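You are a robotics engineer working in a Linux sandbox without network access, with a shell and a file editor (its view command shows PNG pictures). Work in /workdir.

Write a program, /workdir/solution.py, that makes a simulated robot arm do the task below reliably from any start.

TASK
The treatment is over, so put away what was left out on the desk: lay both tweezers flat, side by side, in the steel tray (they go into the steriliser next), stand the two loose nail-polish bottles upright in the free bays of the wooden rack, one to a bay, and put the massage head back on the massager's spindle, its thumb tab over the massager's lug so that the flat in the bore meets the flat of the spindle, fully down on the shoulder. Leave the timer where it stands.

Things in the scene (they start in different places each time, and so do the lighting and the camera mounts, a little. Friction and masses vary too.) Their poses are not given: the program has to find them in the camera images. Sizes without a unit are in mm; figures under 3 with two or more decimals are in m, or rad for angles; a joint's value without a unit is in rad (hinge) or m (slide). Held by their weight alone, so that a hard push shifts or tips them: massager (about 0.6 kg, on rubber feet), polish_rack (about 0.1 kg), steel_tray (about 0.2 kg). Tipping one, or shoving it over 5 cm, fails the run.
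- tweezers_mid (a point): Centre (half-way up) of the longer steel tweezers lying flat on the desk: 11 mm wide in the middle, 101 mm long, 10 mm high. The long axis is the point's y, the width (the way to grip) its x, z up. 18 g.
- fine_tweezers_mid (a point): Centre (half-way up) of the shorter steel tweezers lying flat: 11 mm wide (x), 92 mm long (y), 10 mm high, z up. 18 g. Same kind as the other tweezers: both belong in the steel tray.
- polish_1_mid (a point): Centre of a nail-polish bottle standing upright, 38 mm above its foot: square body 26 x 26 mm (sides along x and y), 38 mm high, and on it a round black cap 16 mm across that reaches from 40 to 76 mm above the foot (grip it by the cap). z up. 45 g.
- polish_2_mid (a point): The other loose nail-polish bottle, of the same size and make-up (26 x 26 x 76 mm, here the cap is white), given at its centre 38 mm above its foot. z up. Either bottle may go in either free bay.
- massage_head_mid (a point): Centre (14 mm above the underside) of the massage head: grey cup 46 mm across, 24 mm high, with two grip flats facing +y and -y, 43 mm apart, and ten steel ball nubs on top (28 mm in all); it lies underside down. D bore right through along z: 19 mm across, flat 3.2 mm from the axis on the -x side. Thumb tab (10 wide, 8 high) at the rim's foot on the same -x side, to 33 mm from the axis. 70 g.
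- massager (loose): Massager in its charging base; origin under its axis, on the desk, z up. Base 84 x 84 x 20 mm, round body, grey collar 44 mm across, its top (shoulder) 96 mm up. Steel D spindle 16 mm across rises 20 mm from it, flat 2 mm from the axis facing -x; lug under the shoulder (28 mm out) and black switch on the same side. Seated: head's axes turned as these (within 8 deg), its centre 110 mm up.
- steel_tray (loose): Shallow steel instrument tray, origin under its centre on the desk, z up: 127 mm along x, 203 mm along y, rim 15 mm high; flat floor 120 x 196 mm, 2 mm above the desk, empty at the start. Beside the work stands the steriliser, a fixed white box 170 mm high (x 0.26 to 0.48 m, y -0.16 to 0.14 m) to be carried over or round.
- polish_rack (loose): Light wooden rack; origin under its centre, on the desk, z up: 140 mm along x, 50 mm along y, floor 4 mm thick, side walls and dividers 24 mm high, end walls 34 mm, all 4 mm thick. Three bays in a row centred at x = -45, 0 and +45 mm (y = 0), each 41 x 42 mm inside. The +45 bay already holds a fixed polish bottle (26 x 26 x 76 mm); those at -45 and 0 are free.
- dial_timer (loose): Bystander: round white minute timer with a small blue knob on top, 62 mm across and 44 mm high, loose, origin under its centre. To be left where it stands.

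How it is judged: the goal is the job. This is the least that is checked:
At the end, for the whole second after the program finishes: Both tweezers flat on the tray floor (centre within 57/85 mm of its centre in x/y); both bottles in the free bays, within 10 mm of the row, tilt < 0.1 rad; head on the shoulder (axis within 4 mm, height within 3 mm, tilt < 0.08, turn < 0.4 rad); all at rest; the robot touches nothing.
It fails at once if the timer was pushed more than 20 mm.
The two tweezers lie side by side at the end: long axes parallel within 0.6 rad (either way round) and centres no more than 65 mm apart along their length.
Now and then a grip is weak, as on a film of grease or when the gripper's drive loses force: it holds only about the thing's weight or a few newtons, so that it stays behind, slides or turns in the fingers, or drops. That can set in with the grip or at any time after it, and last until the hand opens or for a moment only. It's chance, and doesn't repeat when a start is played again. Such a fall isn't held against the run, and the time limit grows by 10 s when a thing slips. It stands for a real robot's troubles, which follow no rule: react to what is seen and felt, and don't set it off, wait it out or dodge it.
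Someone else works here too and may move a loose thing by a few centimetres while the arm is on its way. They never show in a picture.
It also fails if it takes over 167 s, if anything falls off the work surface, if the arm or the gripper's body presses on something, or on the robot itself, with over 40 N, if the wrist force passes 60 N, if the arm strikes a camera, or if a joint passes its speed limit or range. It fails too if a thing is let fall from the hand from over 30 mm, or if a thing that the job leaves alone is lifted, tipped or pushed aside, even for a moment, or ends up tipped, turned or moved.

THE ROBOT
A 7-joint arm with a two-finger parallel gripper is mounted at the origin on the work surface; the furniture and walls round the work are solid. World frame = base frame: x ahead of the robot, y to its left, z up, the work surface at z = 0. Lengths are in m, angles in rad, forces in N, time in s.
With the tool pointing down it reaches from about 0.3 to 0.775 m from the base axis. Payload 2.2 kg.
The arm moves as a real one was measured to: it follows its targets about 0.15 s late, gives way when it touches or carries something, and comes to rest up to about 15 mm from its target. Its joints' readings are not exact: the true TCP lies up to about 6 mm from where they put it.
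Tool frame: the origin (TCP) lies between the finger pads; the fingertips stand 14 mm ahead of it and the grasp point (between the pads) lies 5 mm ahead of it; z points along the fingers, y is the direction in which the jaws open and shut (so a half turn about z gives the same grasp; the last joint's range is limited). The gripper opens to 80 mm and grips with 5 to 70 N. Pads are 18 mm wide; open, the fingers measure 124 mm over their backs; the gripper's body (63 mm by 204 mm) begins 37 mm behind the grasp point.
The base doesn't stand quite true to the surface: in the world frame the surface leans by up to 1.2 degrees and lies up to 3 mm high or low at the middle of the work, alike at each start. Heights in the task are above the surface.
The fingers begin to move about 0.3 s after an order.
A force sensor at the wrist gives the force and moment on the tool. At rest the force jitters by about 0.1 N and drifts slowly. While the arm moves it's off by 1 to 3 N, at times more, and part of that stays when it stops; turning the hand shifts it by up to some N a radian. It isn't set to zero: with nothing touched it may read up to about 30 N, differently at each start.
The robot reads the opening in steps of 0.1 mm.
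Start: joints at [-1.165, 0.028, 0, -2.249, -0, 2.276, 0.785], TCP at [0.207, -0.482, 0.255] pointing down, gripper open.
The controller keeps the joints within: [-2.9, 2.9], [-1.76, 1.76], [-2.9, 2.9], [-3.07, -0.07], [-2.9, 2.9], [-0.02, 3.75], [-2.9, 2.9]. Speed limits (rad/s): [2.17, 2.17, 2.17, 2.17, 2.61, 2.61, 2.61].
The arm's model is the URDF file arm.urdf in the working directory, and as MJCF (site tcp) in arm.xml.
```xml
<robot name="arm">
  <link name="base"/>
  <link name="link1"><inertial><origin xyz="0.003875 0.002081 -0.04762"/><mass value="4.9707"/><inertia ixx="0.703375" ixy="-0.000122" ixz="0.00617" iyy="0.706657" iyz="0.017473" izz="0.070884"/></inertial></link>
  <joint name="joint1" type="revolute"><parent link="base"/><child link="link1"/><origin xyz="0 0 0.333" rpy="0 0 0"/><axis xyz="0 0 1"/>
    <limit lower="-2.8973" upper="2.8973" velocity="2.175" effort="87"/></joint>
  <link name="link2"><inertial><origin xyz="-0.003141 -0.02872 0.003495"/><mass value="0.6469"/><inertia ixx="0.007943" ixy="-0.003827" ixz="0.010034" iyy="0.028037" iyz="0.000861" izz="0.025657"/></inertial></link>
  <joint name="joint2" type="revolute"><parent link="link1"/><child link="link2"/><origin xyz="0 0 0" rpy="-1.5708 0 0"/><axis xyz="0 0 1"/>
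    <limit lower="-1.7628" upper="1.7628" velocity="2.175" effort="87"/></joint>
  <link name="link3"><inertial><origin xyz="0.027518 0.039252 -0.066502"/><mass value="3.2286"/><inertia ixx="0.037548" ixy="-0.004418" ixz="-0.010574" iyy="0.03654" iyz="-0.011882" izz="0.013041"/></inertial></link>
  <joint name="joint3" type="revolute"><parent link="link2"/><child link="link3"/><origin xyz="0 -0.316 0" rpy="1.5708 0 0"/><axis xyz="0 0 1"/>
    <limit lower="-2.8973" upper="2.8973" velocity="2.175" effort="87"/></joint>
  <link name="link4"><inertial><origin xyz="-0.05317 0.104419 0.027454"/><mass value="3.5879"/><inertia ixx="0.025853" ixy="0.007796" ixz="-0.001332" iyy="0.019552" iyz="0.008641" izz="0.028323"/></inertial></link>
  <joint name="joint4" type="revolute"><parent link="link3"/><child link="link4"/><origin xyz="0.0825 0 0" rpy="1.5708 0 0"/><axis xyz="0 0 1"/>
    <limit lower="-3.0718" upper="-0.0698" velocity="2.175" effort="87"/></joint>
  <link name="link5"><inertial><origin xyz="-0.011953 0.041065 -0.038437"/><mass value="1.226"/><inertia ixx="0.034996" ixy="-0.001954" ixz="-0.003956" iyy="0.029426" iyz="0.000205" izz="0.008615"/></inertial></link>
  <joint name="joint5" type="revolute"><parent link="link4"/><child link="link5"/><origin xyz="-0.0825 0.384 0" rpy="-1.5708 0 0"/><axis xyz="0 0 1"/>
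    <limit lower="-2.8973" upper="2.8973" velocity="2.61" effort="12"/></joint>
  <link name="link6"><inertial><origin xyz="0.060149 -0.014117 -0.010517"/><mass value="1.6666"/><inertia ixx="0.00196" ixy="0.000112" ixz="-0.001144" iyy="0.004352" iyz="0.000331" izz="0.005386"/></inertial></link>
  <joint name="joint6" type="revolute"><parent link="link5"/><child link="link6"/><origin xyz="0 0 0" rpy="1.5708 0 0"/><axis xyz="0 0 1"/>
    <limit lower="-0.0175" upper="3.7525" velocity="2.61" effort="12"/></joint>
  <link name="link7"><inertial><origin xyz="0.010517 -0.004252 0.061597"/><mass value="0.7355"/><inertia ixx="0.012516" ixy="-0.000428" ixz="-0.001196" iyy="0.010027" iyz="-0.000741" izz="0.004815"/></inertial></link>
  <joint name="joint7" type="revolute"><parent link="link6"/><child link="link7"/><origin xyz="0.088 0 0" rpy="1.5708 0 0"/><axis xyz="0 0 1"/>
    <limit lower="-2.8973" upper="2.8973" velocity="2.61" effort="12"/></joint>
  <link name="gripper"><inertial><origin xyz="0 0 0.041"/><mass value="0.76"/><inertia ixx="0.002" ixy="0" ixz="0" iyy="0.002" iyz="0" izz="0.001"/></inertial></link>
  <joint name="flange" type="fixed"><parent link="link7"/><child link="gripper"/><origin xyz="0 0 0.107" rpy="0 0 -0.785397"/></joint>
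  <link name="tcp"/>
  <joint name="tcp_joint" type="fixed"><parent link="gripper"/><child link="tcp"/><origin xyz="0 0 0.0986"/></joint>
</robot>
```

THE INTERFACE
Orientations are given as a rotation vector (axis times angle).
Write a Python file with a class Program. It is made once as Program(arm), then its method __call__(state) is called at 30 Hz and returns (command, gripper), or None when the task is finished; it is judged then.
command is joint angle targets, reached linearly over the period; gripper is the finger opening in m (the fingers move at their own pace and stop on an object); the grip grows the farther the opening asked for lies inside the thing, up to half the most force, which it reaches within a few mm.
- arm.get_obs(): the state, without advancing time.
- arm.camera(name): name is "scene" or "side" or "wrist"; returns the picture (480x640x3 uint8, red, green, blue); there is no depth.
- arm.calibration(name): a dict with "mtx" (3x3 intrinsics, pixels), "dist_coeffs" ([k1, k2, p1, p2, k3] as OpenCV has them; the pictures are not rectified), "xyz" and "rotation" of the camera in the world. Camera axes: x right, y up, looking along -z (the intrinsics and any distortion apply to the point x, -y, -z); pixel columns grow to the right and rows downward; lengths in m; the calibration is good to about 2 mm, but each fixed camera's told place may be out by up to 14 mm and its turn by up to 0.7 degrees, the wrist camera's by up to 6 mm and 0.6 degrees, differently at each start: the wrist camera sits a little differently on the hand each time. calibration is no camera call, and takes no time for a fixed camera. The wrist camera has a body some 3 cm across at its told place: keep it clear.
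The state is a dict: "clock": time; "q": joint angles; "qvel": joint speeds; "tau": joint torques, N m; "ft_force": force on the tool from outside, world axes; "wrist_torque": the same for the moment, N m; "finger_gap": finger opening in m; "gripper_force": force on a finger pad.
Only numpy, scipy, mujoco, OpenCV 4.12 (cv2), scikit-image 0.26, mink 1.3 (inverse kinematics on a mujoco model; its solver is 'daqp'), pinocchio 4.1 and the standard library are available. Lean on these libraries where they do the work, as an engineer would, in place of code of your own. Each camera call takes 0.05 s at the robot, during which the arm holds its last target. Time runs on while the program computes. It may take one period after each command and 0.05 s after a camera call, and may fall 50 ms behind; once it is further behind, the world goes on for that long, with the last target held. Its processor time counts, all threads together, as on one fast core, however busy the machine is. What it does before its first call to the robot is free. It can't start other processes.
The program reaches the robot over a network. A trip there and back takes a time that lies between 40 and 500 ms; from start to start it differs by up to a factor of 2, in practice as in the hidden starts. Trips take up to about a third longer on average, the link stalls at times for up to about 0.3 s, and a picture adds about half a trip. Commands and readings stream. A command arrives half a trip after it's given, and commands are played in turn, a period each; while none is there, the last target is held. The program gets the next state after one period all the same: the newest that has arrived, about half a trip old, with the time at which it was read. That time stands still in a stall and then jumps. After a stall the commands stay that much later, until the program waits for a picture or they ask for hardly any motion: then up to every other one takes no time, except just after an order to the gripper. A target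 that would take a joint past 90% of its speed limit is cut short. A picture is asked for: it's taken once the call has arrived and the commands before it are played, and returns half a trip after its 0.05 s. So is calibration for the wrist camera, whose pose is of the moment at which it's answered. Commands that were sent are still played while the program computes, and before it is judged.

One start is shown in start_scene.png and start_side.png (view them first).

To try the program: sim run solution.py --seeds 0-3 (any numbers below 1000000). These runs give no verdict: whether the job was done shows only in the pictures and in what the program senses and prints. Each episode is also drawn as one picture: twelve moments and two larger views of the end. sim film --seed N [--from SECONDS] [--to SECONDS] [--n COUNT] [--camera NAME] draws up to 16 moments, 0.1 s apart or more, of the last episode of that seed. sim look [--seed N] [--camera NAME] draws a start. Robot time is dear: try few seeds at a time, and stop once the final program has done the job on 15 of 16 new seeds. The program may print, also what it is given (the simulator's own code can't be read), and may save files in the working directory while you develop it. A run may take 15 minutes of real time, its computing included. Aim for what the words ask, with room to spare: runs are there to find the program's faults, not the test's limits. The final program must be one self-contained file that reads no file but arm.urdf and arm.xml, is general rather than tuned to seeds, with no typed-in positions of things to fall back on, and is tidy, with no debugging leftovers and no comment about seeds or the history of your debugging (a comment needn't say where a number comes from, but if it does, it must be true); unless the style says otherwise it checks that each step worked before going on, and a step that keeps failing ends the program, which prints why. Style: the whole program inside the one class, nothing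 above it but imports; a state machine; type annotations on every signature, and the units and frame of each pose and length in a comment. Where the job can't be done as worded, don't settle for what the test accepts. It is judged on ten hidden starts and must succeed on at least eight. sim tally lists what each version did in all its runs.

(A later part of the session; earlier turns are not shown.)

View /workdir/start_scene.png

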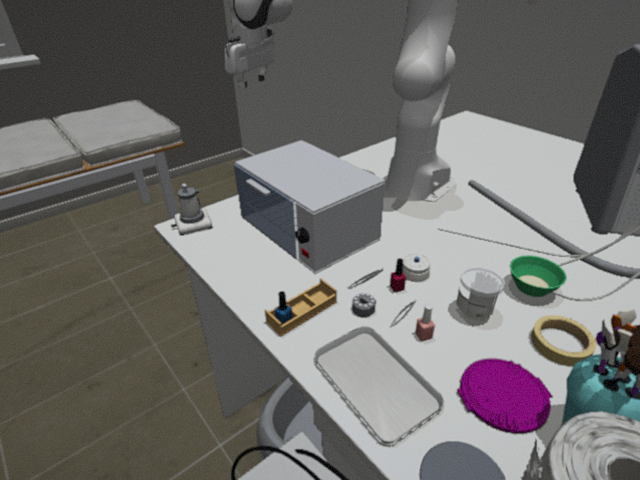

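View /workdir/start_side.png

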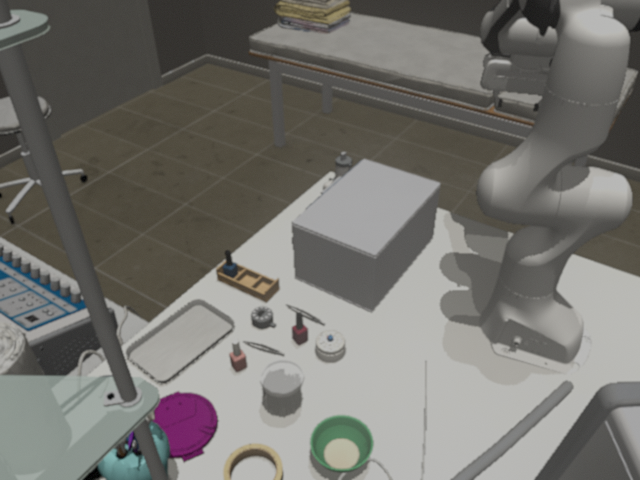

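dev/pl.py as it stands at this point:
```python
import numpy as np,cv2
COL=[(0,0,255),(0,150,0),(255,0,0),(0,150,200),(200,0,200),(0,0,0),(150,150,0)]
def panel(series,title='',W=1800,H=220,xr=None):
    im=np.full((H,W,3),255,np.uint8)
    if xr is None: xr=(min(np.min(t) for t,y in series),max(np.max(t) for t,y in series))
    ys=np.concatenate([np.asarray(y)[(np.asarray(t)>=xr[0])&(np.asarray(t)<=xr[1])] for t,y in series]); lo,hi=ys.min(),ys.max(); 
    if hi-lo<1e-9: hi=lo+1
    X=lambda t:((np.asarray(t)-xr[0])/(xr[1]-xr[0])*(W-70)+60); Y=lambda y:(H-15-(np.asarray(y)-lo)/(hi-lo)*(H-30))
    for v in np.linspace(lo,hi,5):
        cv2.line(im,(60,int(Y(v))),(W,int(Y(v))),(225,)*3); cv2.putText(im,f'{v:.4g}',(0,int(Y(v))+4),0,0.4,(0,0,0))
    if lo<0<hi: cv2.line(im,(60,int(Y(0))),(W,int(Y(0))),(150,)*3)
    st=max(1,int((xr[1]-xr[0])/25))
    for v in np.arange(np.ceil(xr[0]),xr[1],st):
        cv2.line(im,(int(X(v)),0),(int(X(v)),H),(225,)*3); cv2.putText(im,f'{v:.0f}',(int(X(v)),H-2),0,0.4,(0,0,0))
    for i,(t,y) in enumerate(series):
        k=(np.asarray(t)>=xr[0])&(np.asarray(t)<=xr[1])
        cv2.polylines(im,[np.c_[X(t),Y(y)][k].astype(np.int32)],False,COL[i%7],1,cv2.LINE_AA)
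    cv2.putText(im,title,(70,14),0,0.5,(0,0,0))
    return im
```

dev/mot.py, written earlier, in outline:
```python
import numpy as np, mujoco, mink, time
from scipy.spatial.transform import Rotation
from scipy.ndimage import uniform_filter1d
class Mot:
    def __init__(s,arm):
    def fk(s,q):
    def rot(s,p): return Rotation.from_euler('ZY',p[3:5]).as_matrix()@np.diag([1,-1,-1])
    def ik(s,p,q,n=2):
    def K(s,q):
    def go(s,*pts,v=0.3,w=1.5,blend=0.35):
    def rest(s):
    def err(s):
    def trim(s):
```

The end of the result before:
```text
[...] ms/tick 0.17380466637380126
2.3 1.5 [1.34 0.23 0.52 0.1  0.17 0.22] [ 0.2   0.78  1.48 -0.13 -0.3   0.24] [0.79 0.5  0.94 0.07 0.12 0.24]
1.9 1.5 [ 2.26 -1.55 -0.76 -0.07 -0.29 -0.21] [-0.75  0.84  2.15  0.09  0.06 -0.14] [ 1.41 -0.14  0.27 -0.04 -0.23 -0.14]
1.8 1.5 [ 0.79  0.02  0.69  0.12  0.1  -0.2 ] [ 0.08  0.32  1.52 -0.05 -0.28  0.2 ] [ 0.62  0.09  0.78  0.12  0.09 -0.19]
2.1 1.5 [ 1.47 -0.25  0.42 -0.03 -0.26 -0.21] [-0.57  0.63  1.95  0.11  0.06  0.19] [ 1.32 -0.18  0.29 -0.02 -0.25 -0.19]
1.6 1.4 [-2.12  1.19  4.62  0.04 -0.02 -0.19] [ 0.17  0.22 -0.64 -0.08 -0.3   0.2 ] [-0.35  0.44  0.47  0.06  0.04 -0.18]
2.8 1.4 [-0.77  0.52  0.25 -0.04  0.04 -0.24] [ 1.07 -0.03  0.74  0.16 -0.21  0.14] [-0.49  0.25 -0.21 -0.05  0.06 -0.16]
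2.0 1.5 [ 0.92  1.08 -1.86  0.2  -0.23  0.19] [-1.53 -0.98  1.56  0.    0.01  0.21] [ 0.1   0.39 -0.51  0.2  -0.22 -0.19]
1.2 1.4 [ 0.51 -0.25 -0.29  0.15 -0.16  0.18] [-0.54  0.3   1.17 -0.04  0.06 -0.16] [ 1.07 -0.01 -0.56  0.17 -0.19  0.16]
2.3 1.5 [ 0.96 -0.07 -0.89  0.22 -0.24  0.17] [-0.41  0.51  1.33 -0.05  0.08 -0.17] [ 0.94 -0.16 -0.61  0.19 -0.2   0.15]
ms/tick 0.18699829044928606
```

```bash
cd /workdir && cat dev/mot.py > dev/p2.py && cat >> dev/p2.py <<'E'
import pickle
np.set_printoptions(precision=2,suppress=True,linewidth=200)
class Program(Mot):
    def shot(s,tag):
        im=s.arm.camera('wrist'); s.shots.append(dict(im=im,st=s.arm.get_obs(),tag=tag))
    def at(s,tag,*p,v=.3,trim=0):
        yield from s.go(*p,v=v); yield from s.rest(); o=[s.err()]
        for k in range(trim):
            yield from s.trim(); yield from s.rest(); o.append(s.err())
        print(tag,round(s.st['clock'],1),*o)
        if tag: s.shot(tag)
    def touch(s):
        f0=s.st['ft_force'][2]
        for _ in s.go(np.r_[s.p[:2],0.0,s.p[3:]],v=0.015):
            yield
            if s.st['ft_force'][2]-f0>2.5: break
        yield from s.rest(); p=s.fk(s.st['q'])[0]; print('touch',p*1000,s.st['ft_force'][2]-f0,s.p[2]*1000); s.touches.append(s.st['q'])
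        s.shot('touch')
    def run(s):
        s.shots=[]; s.touches=[]
        fixed={c:(s.arm.camera(c),s.arm.calibration(c)) for c in ['scene','side']}
        cal=s.arm.calibration('wrist'); s.shot('start')
        yield from s.at('far',(0.50,-0.22,0.26,0,0),v=.35)
        yield from s.at('far2',(0.50,-0.23,0.15,0,0),trim=1)
        yield from s.at('far3',(0.52,-0.27,0.16,-1.2,0),trim=1)
        yield from s.at('front',(0.52,-0.25,0.26,0,0),(0.52,0.30,0.26,0,0),v=.35)
        yield from s.at('front2',(0.50,0.27,0.18,0,0))
        yield from s.at('cluster',(0.40,0.30,0.22,0,0),trim=1)
        # slow joint sweeps
        q0=s.q.copy(); s.t_sweep=len(s.log)
        for sg in (1,-1,-1,1):
            for i in range(30):
                s.q=s.q+sg*0.0015*np.array([1,-1,1,1,1,1,1]); s.lean=np.clip(s.lean+.6*sg*np.array([1,-1,1,1,1,1,1]),-1,1); yield
        yield from s.at('y1',(0.38,0.31,0.2,1.57,0))
        yield from s.at('y2',(0.37,0.30,0.2,3.1,0))
        yield from s.at('y3',(0.38,0.30,0.2,-1.2,0))
        yield from s.at('low',(0.37,0.31,0.2,0,0),(0.36,0.31,0.11,0,0),trim=2)
        s.grip=0
        yield from s.at('',(0.36,0.31,0.15,0,0),(0.54,0.40,0.15,0,0),(0.54,0.40,0.035,0,0))
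        yield from s.touch()
        yield from s.at('',(0.54,0.40,0.2,0,0),(0.56,0.0,0.2,0,0),(0.56,0.0,0.035,0,0))
        yield from s.touch()
        yield from s.at('',(0.56,0.0,0.24,0,0),(0.35,-0.245,0.24,-1.57,0),(0.35,-0.245,0.035,-1.57,0))
        yield from s.touch()
        yield from s.go((0.35,-0.245,0.1,-1.57,0))
        pickle.dump(dict(log=s.log,shots=s.shots,fixed=fixed,cal=cal,sweep=s.t_sweep,touches=s.touches),open(f'dev/p2_{int(cal["mtx"][0,2]*1000)}.pkl','wb'))
E
time sim run dev/p2.py --seeds 1; sim run dev/p2.py --seeds 11; ls -t dev/*.pkl
```

```text
seed 1: ran (57.91 s, 0.05 s of it while the program computed)
  peaks (forces smoothed over 0.04 s; joint_speed as a share of its limit): {'wrist_N': 10.29, 'joint_speed': 0.57}
  printed:
    far 3.5 [ 1.5  -0.87 -1.24 -0.04 -0.11  0.08]
    far2 6.1 [-0.16 -0.13 -4.71 -0.14 -0.29  0.1 ] [ 1.53 -0.87 -0.84 -0.07 -0.13  0.1 ]
    far3 9.1 [ 0.62 -0.16 -1.07 -0.02 -0.02  0.16] [ 0.37 -0.39 -1.11 -0.    0.01  0.11]
    front 13.1 [ 0.75  1.27 -1.27  0.08  0.06  0.11]
    front2 14.9 [ 1.62  1.44 -3.11  0.05  0.05  0.1 ]
    cluster 17.5 [-2.24  0.31  1.   -0.16  0.22  0.2 ] [ 0.78  0.27 -1.53 -0.01  0.02 -0.01]
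    y1 24.3 [ 1.45  0.39 -0.89  0.11 -0.03  0.02]
    y2 27.0 [ 0.71  0.15 -1.37  0.    0.26 -0.03]
    y3 31.6 [-0.38  0.31 -1.42 -0.04  0.34  0.07]
    low 35.7 [-1.03 -0.51 -4.82  0.24  0.07 -0.73] [ 0.97  0.73 -1.07 -0.06  0.03  0.11] [ 0.17  0.11 -0.56 -0.07  0.03  0.12]
     38.4 [ 1.45  1.32 -1.57  0.22 -0.32  0.14]
    touch [539.67 399.99  18.06] 7.722666126825393 9.999999999999954
     45.0 [ 2.17 -1.2  -2.31 -0.28 -0.31  0.24]
    touch [559.97  -1.24  16.41] 8.61366285456665 9.999999999999943
     51.5 [ 0.31 -2.63 -3.84 -0.15  0.14  0.1 ]
    touch [ 348.77 -246.33   12.99] 0.12157736507174999 -4.800478725432396e-14
seed 1 drawn, picture: /workdir/pics/film_3_1.png
1 run
seed 11: ran (57.22 s)
  peaks (forces smoothed over 0.04 s; joint_speed as a share of its limit): {'wrist_N': 9.24, 'joint_speed': 0.57}
  printed:
    far 3.4 [ 1.47 -0.69 -1.14 -0.03 -0.12  0.09]
    far2 6.0 [-0.13  0.03 -4.74 -0.12 -0.29  0.1 ] [ 1.58 -0.75 -0.8  -0.05 -0.14  0.1 ]
    far3 8.9 [ 0.68 -0.   -1.06  0.01 -0.03  0.16] [ 0.55  0.05 -1.1   0.02  0.    0.14]
    front 12.8 [ 0.68  1.35 -1.29  0.06  0.05  0.12]
    front2 14.6 [ 1.68  1.61 -3.41  0.03  0.04  0.11]
    cluster 17.2 [-2.36  0.39  1.   -0.16  0.22  0.21] [ 0.15  1.28 -1.45 -0.    0.01  0.11]
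    y1 24.1 [ 0.83  1.12 -0.93  0.11 -0.03  0.07]
    y2 26.7 [ 0.08  0.92 -1.37  0.01  0.27  0.01]
    y3 31.2 [-0.99  1.09 -1.43 -0.04  0.33  0.13]
    low 35.2 [-1.58  0.07 -4.77  0.17  0.02 -0.62] [ 0.24  1.59 -1.09 -0.04  0.05  0.14] [ 0.18  0.1  -0.53 -0.04  0.04  0.03]
     38.1 [ 1.26  0.7  -1.11  0.21 -0.23  0.11]
    touch [539.99 399.79  18.17] 5.666211559013429 12.499999999999956
     44.4 [ 2.17 -1.42 -2.29 -0.17 -0.31  0.17]
    touch [560.    -1.43  16.44] 8.00679556768213 9.999999999999897
     50.9 [ 0.16 -2.84 -3.82 -0.1   0.1   0.06]
    touch [ 348.65 -246.56   12.86] 0.0888188846675888 -1.940873094630546e-14
seed 11 drawn, picture: /workdir/pics/film_4_11.png
1 run
dev/p2_312172.pkl
dev/p1.pkl
dev/p0.pkl

real	1m3.675s
user	0m0.037s
sys	0m0.004s
```

```bash
cd /workdir && mv dev/p2_312172.pkl dev/p2_11.pkl && sim film --seed 11 --from 54 --to 56.5 --n 2 --camera scene; cat > dev/a4.py <<'E'
import pickle,numpy as np,cv2,sys
sys.path.insert(0,'dev'); from pl import *; from mot import *
np.set_printoptions(precision=2,suppress=True,linewidth=200)
d=pickle.load(open('dev/p2_11.pkl','rb')); L=d['log']; M=Mot(None)
t=np.array([l[0]['clock'] for l in L]); q=np.array([l[0]['q'] for l in L]); c=np.array([l[1] for l in L]); qr=np.array([l[2] for l in L]); F=np.array([l[0]['ft_force'] for l in L]); tau=np.array([l[0]['tau'] for l in L]); qd=np.array([l[0]['qvel'] for l in L])
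G=[]
for qq in q:
    M.d.qpos[:]=qq; mujoco.mj_forward(M.m,M.d); G.append(M.d.qfrc_bias.copy())
r=tau-np.array(G)
P=[panel([(t,r[:,j]),(t,np.clip(qd[:,j]*20,-1,1))],f'j{j+1}',xr=(17,23),W=900,H=180) for j in range(7)]
P2=[panel([(t,F[:,2])],'Fz',xr=x,W=900,H=420) for x in ((37,41.5),(43,48),(50,57))]
cv2.imwrite('dev/m2.png',np.hstack([np.vstack(P),np.vstack(P2)]))
ims=[s['im'][...,::-1] for s in d['shots']]
cv2.imwrite('dev/m.png',np.vstack([np.hstack(ims[i:i+3]) for i in (1,4,7,10)]))
E
python dev/a4.py; ls -t pics | head -1
```

View /workdir/dev/m.png

View /workdir/dev/m2.png

```text
picture: /workdir/pics/part_0_11.png
part_0_11.png
Traceback (most recent call last):
  File "/workdir/dev/a4.py", line 4, in <module>
    d=pickle.load(open('dev/p2_11.pkl','rb')); L=d['log']; M=Mot(None)
                                                             ~~~^^^^^^
  File "/workdir/dev/mot.py", line 11, in __init__
    s.lean=np.zeros(7); s.bias=np.zeros(7); s.grip=0.08; s.g=s.run(); s.log=[]; s.q=None; s.trip=0.25; s.extra=0
                                                             ^^^^^
AttributeError: 'Mot' object has no attribute 'run'
```

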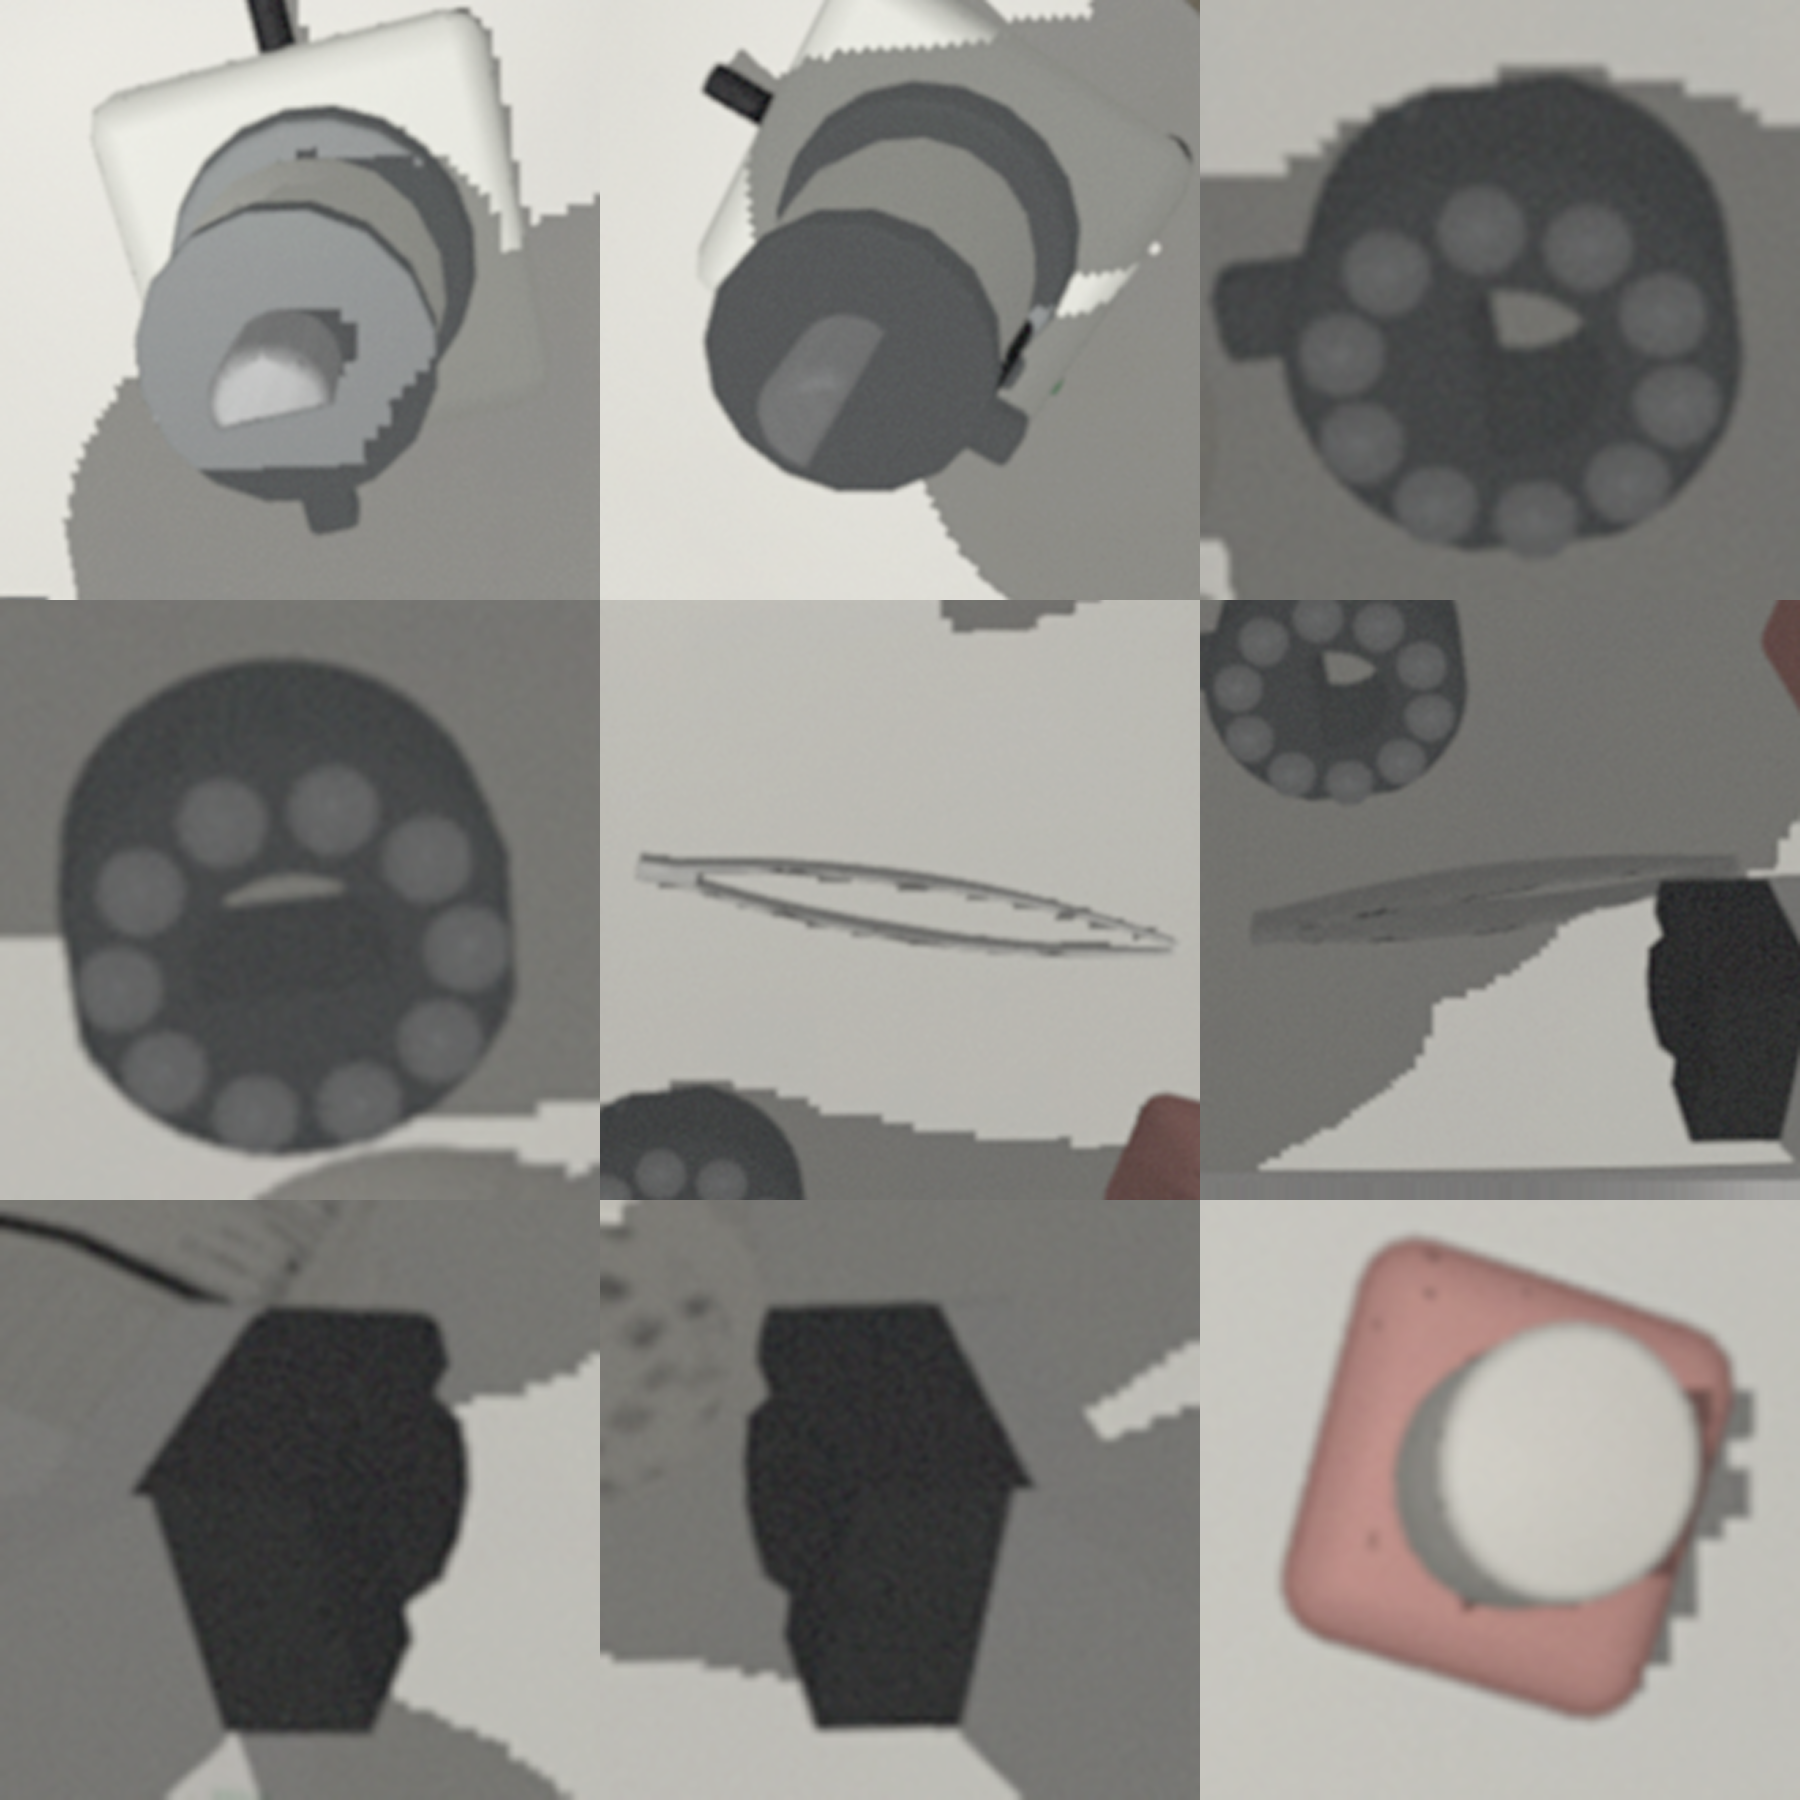

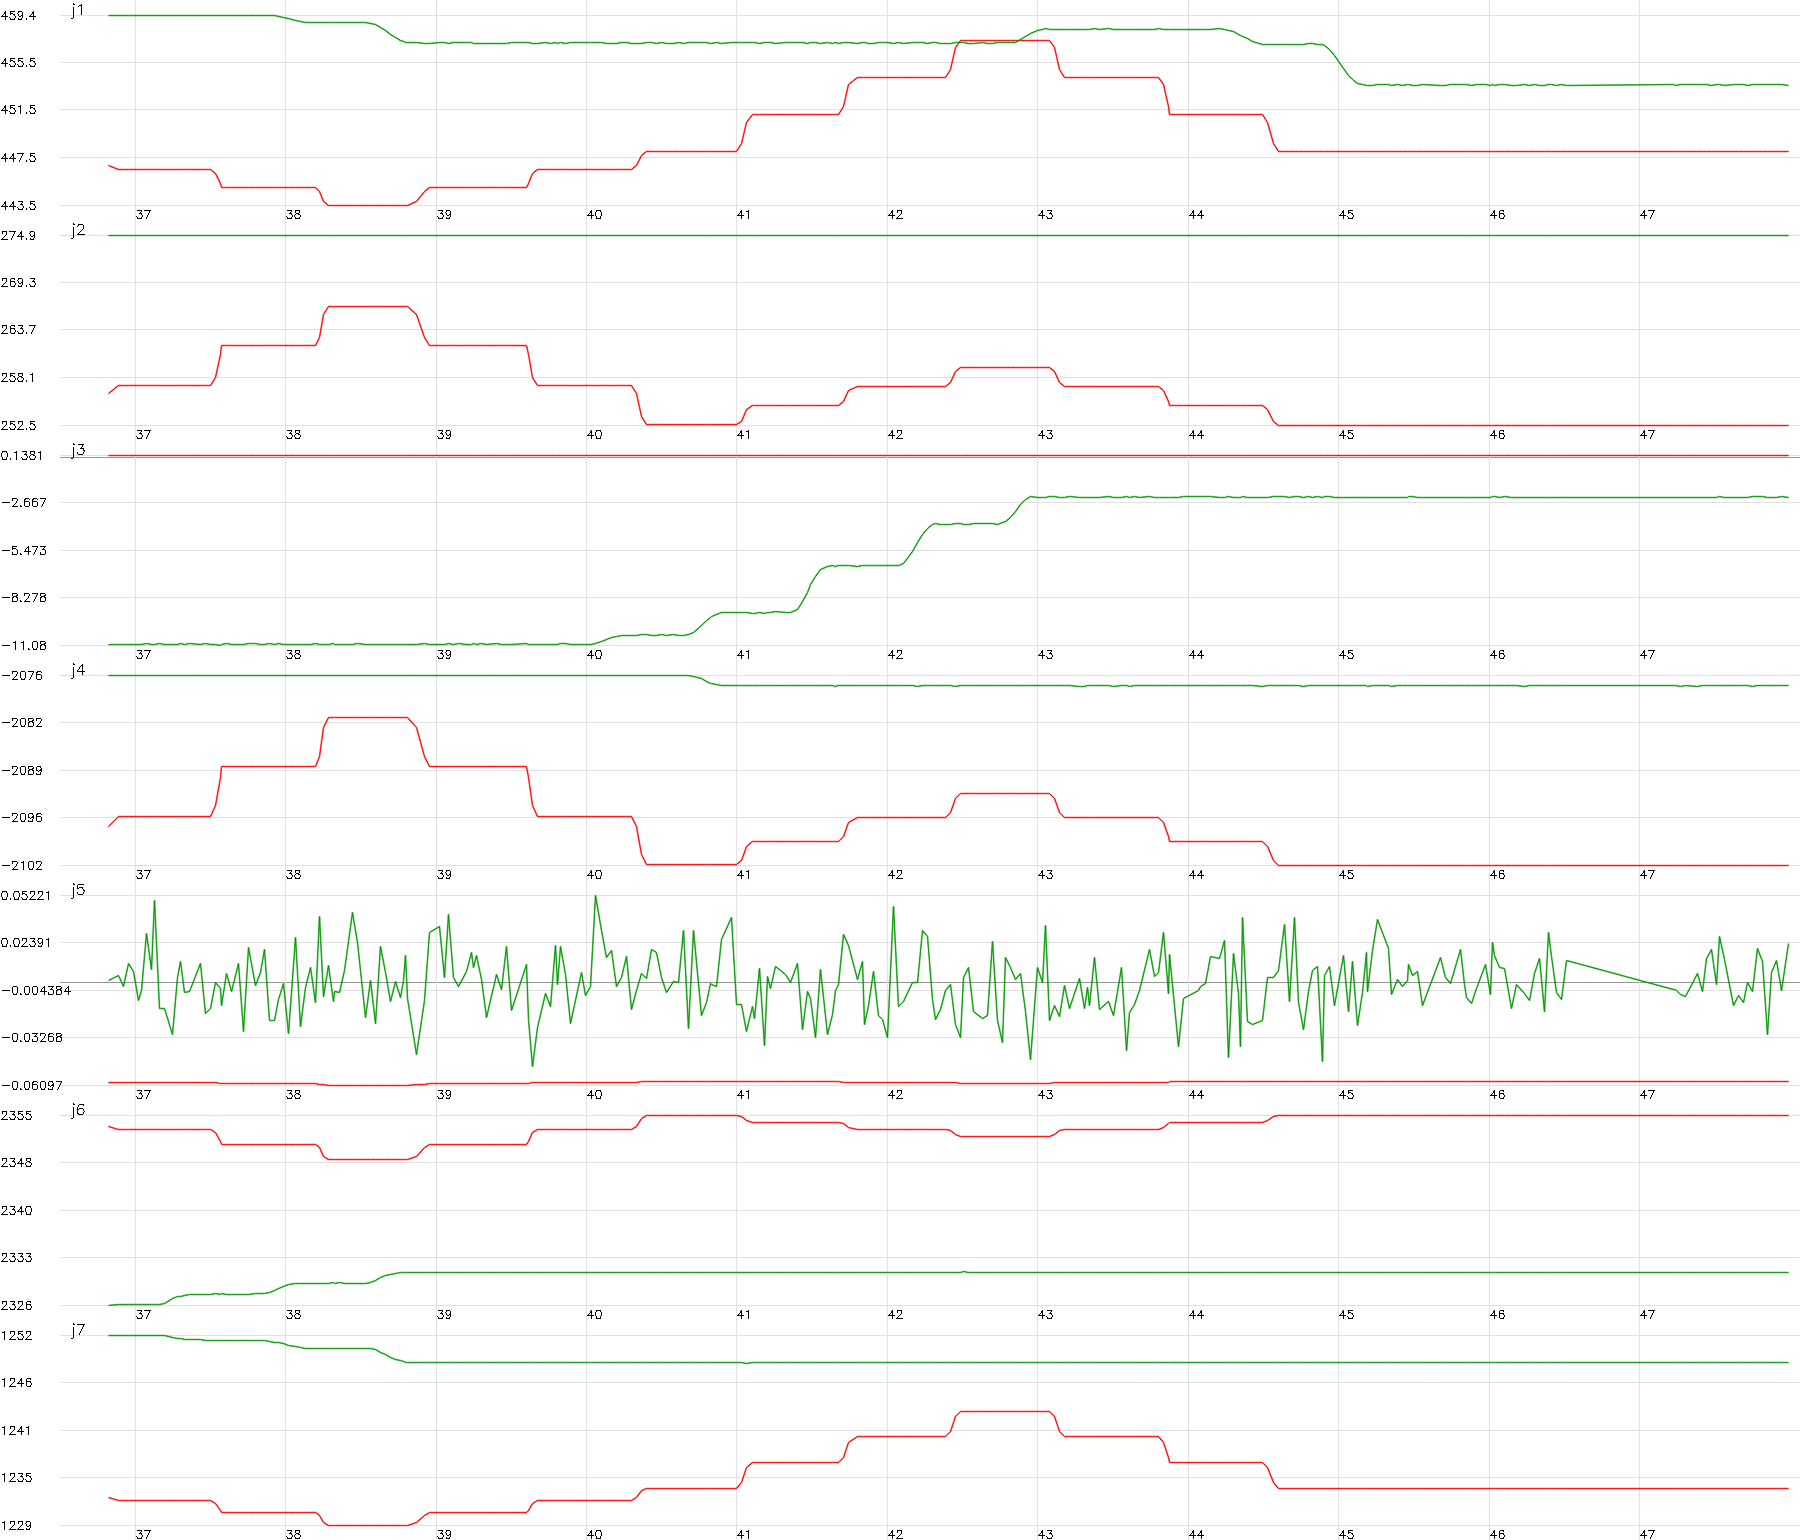

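```bash
cd /workdir && echo "    def run(s): yield" >> dev/mot.py && python dev/a4.py && sim film --seed 11 --from 55 --to 55.5 --n 1 --camera side
```

View /workdir/dev/m.png

View /workdir/dev/m2.png

View /workdir/pics/part_0_11.png

```text
picture: /workdir/pics/part_1_11.png
```

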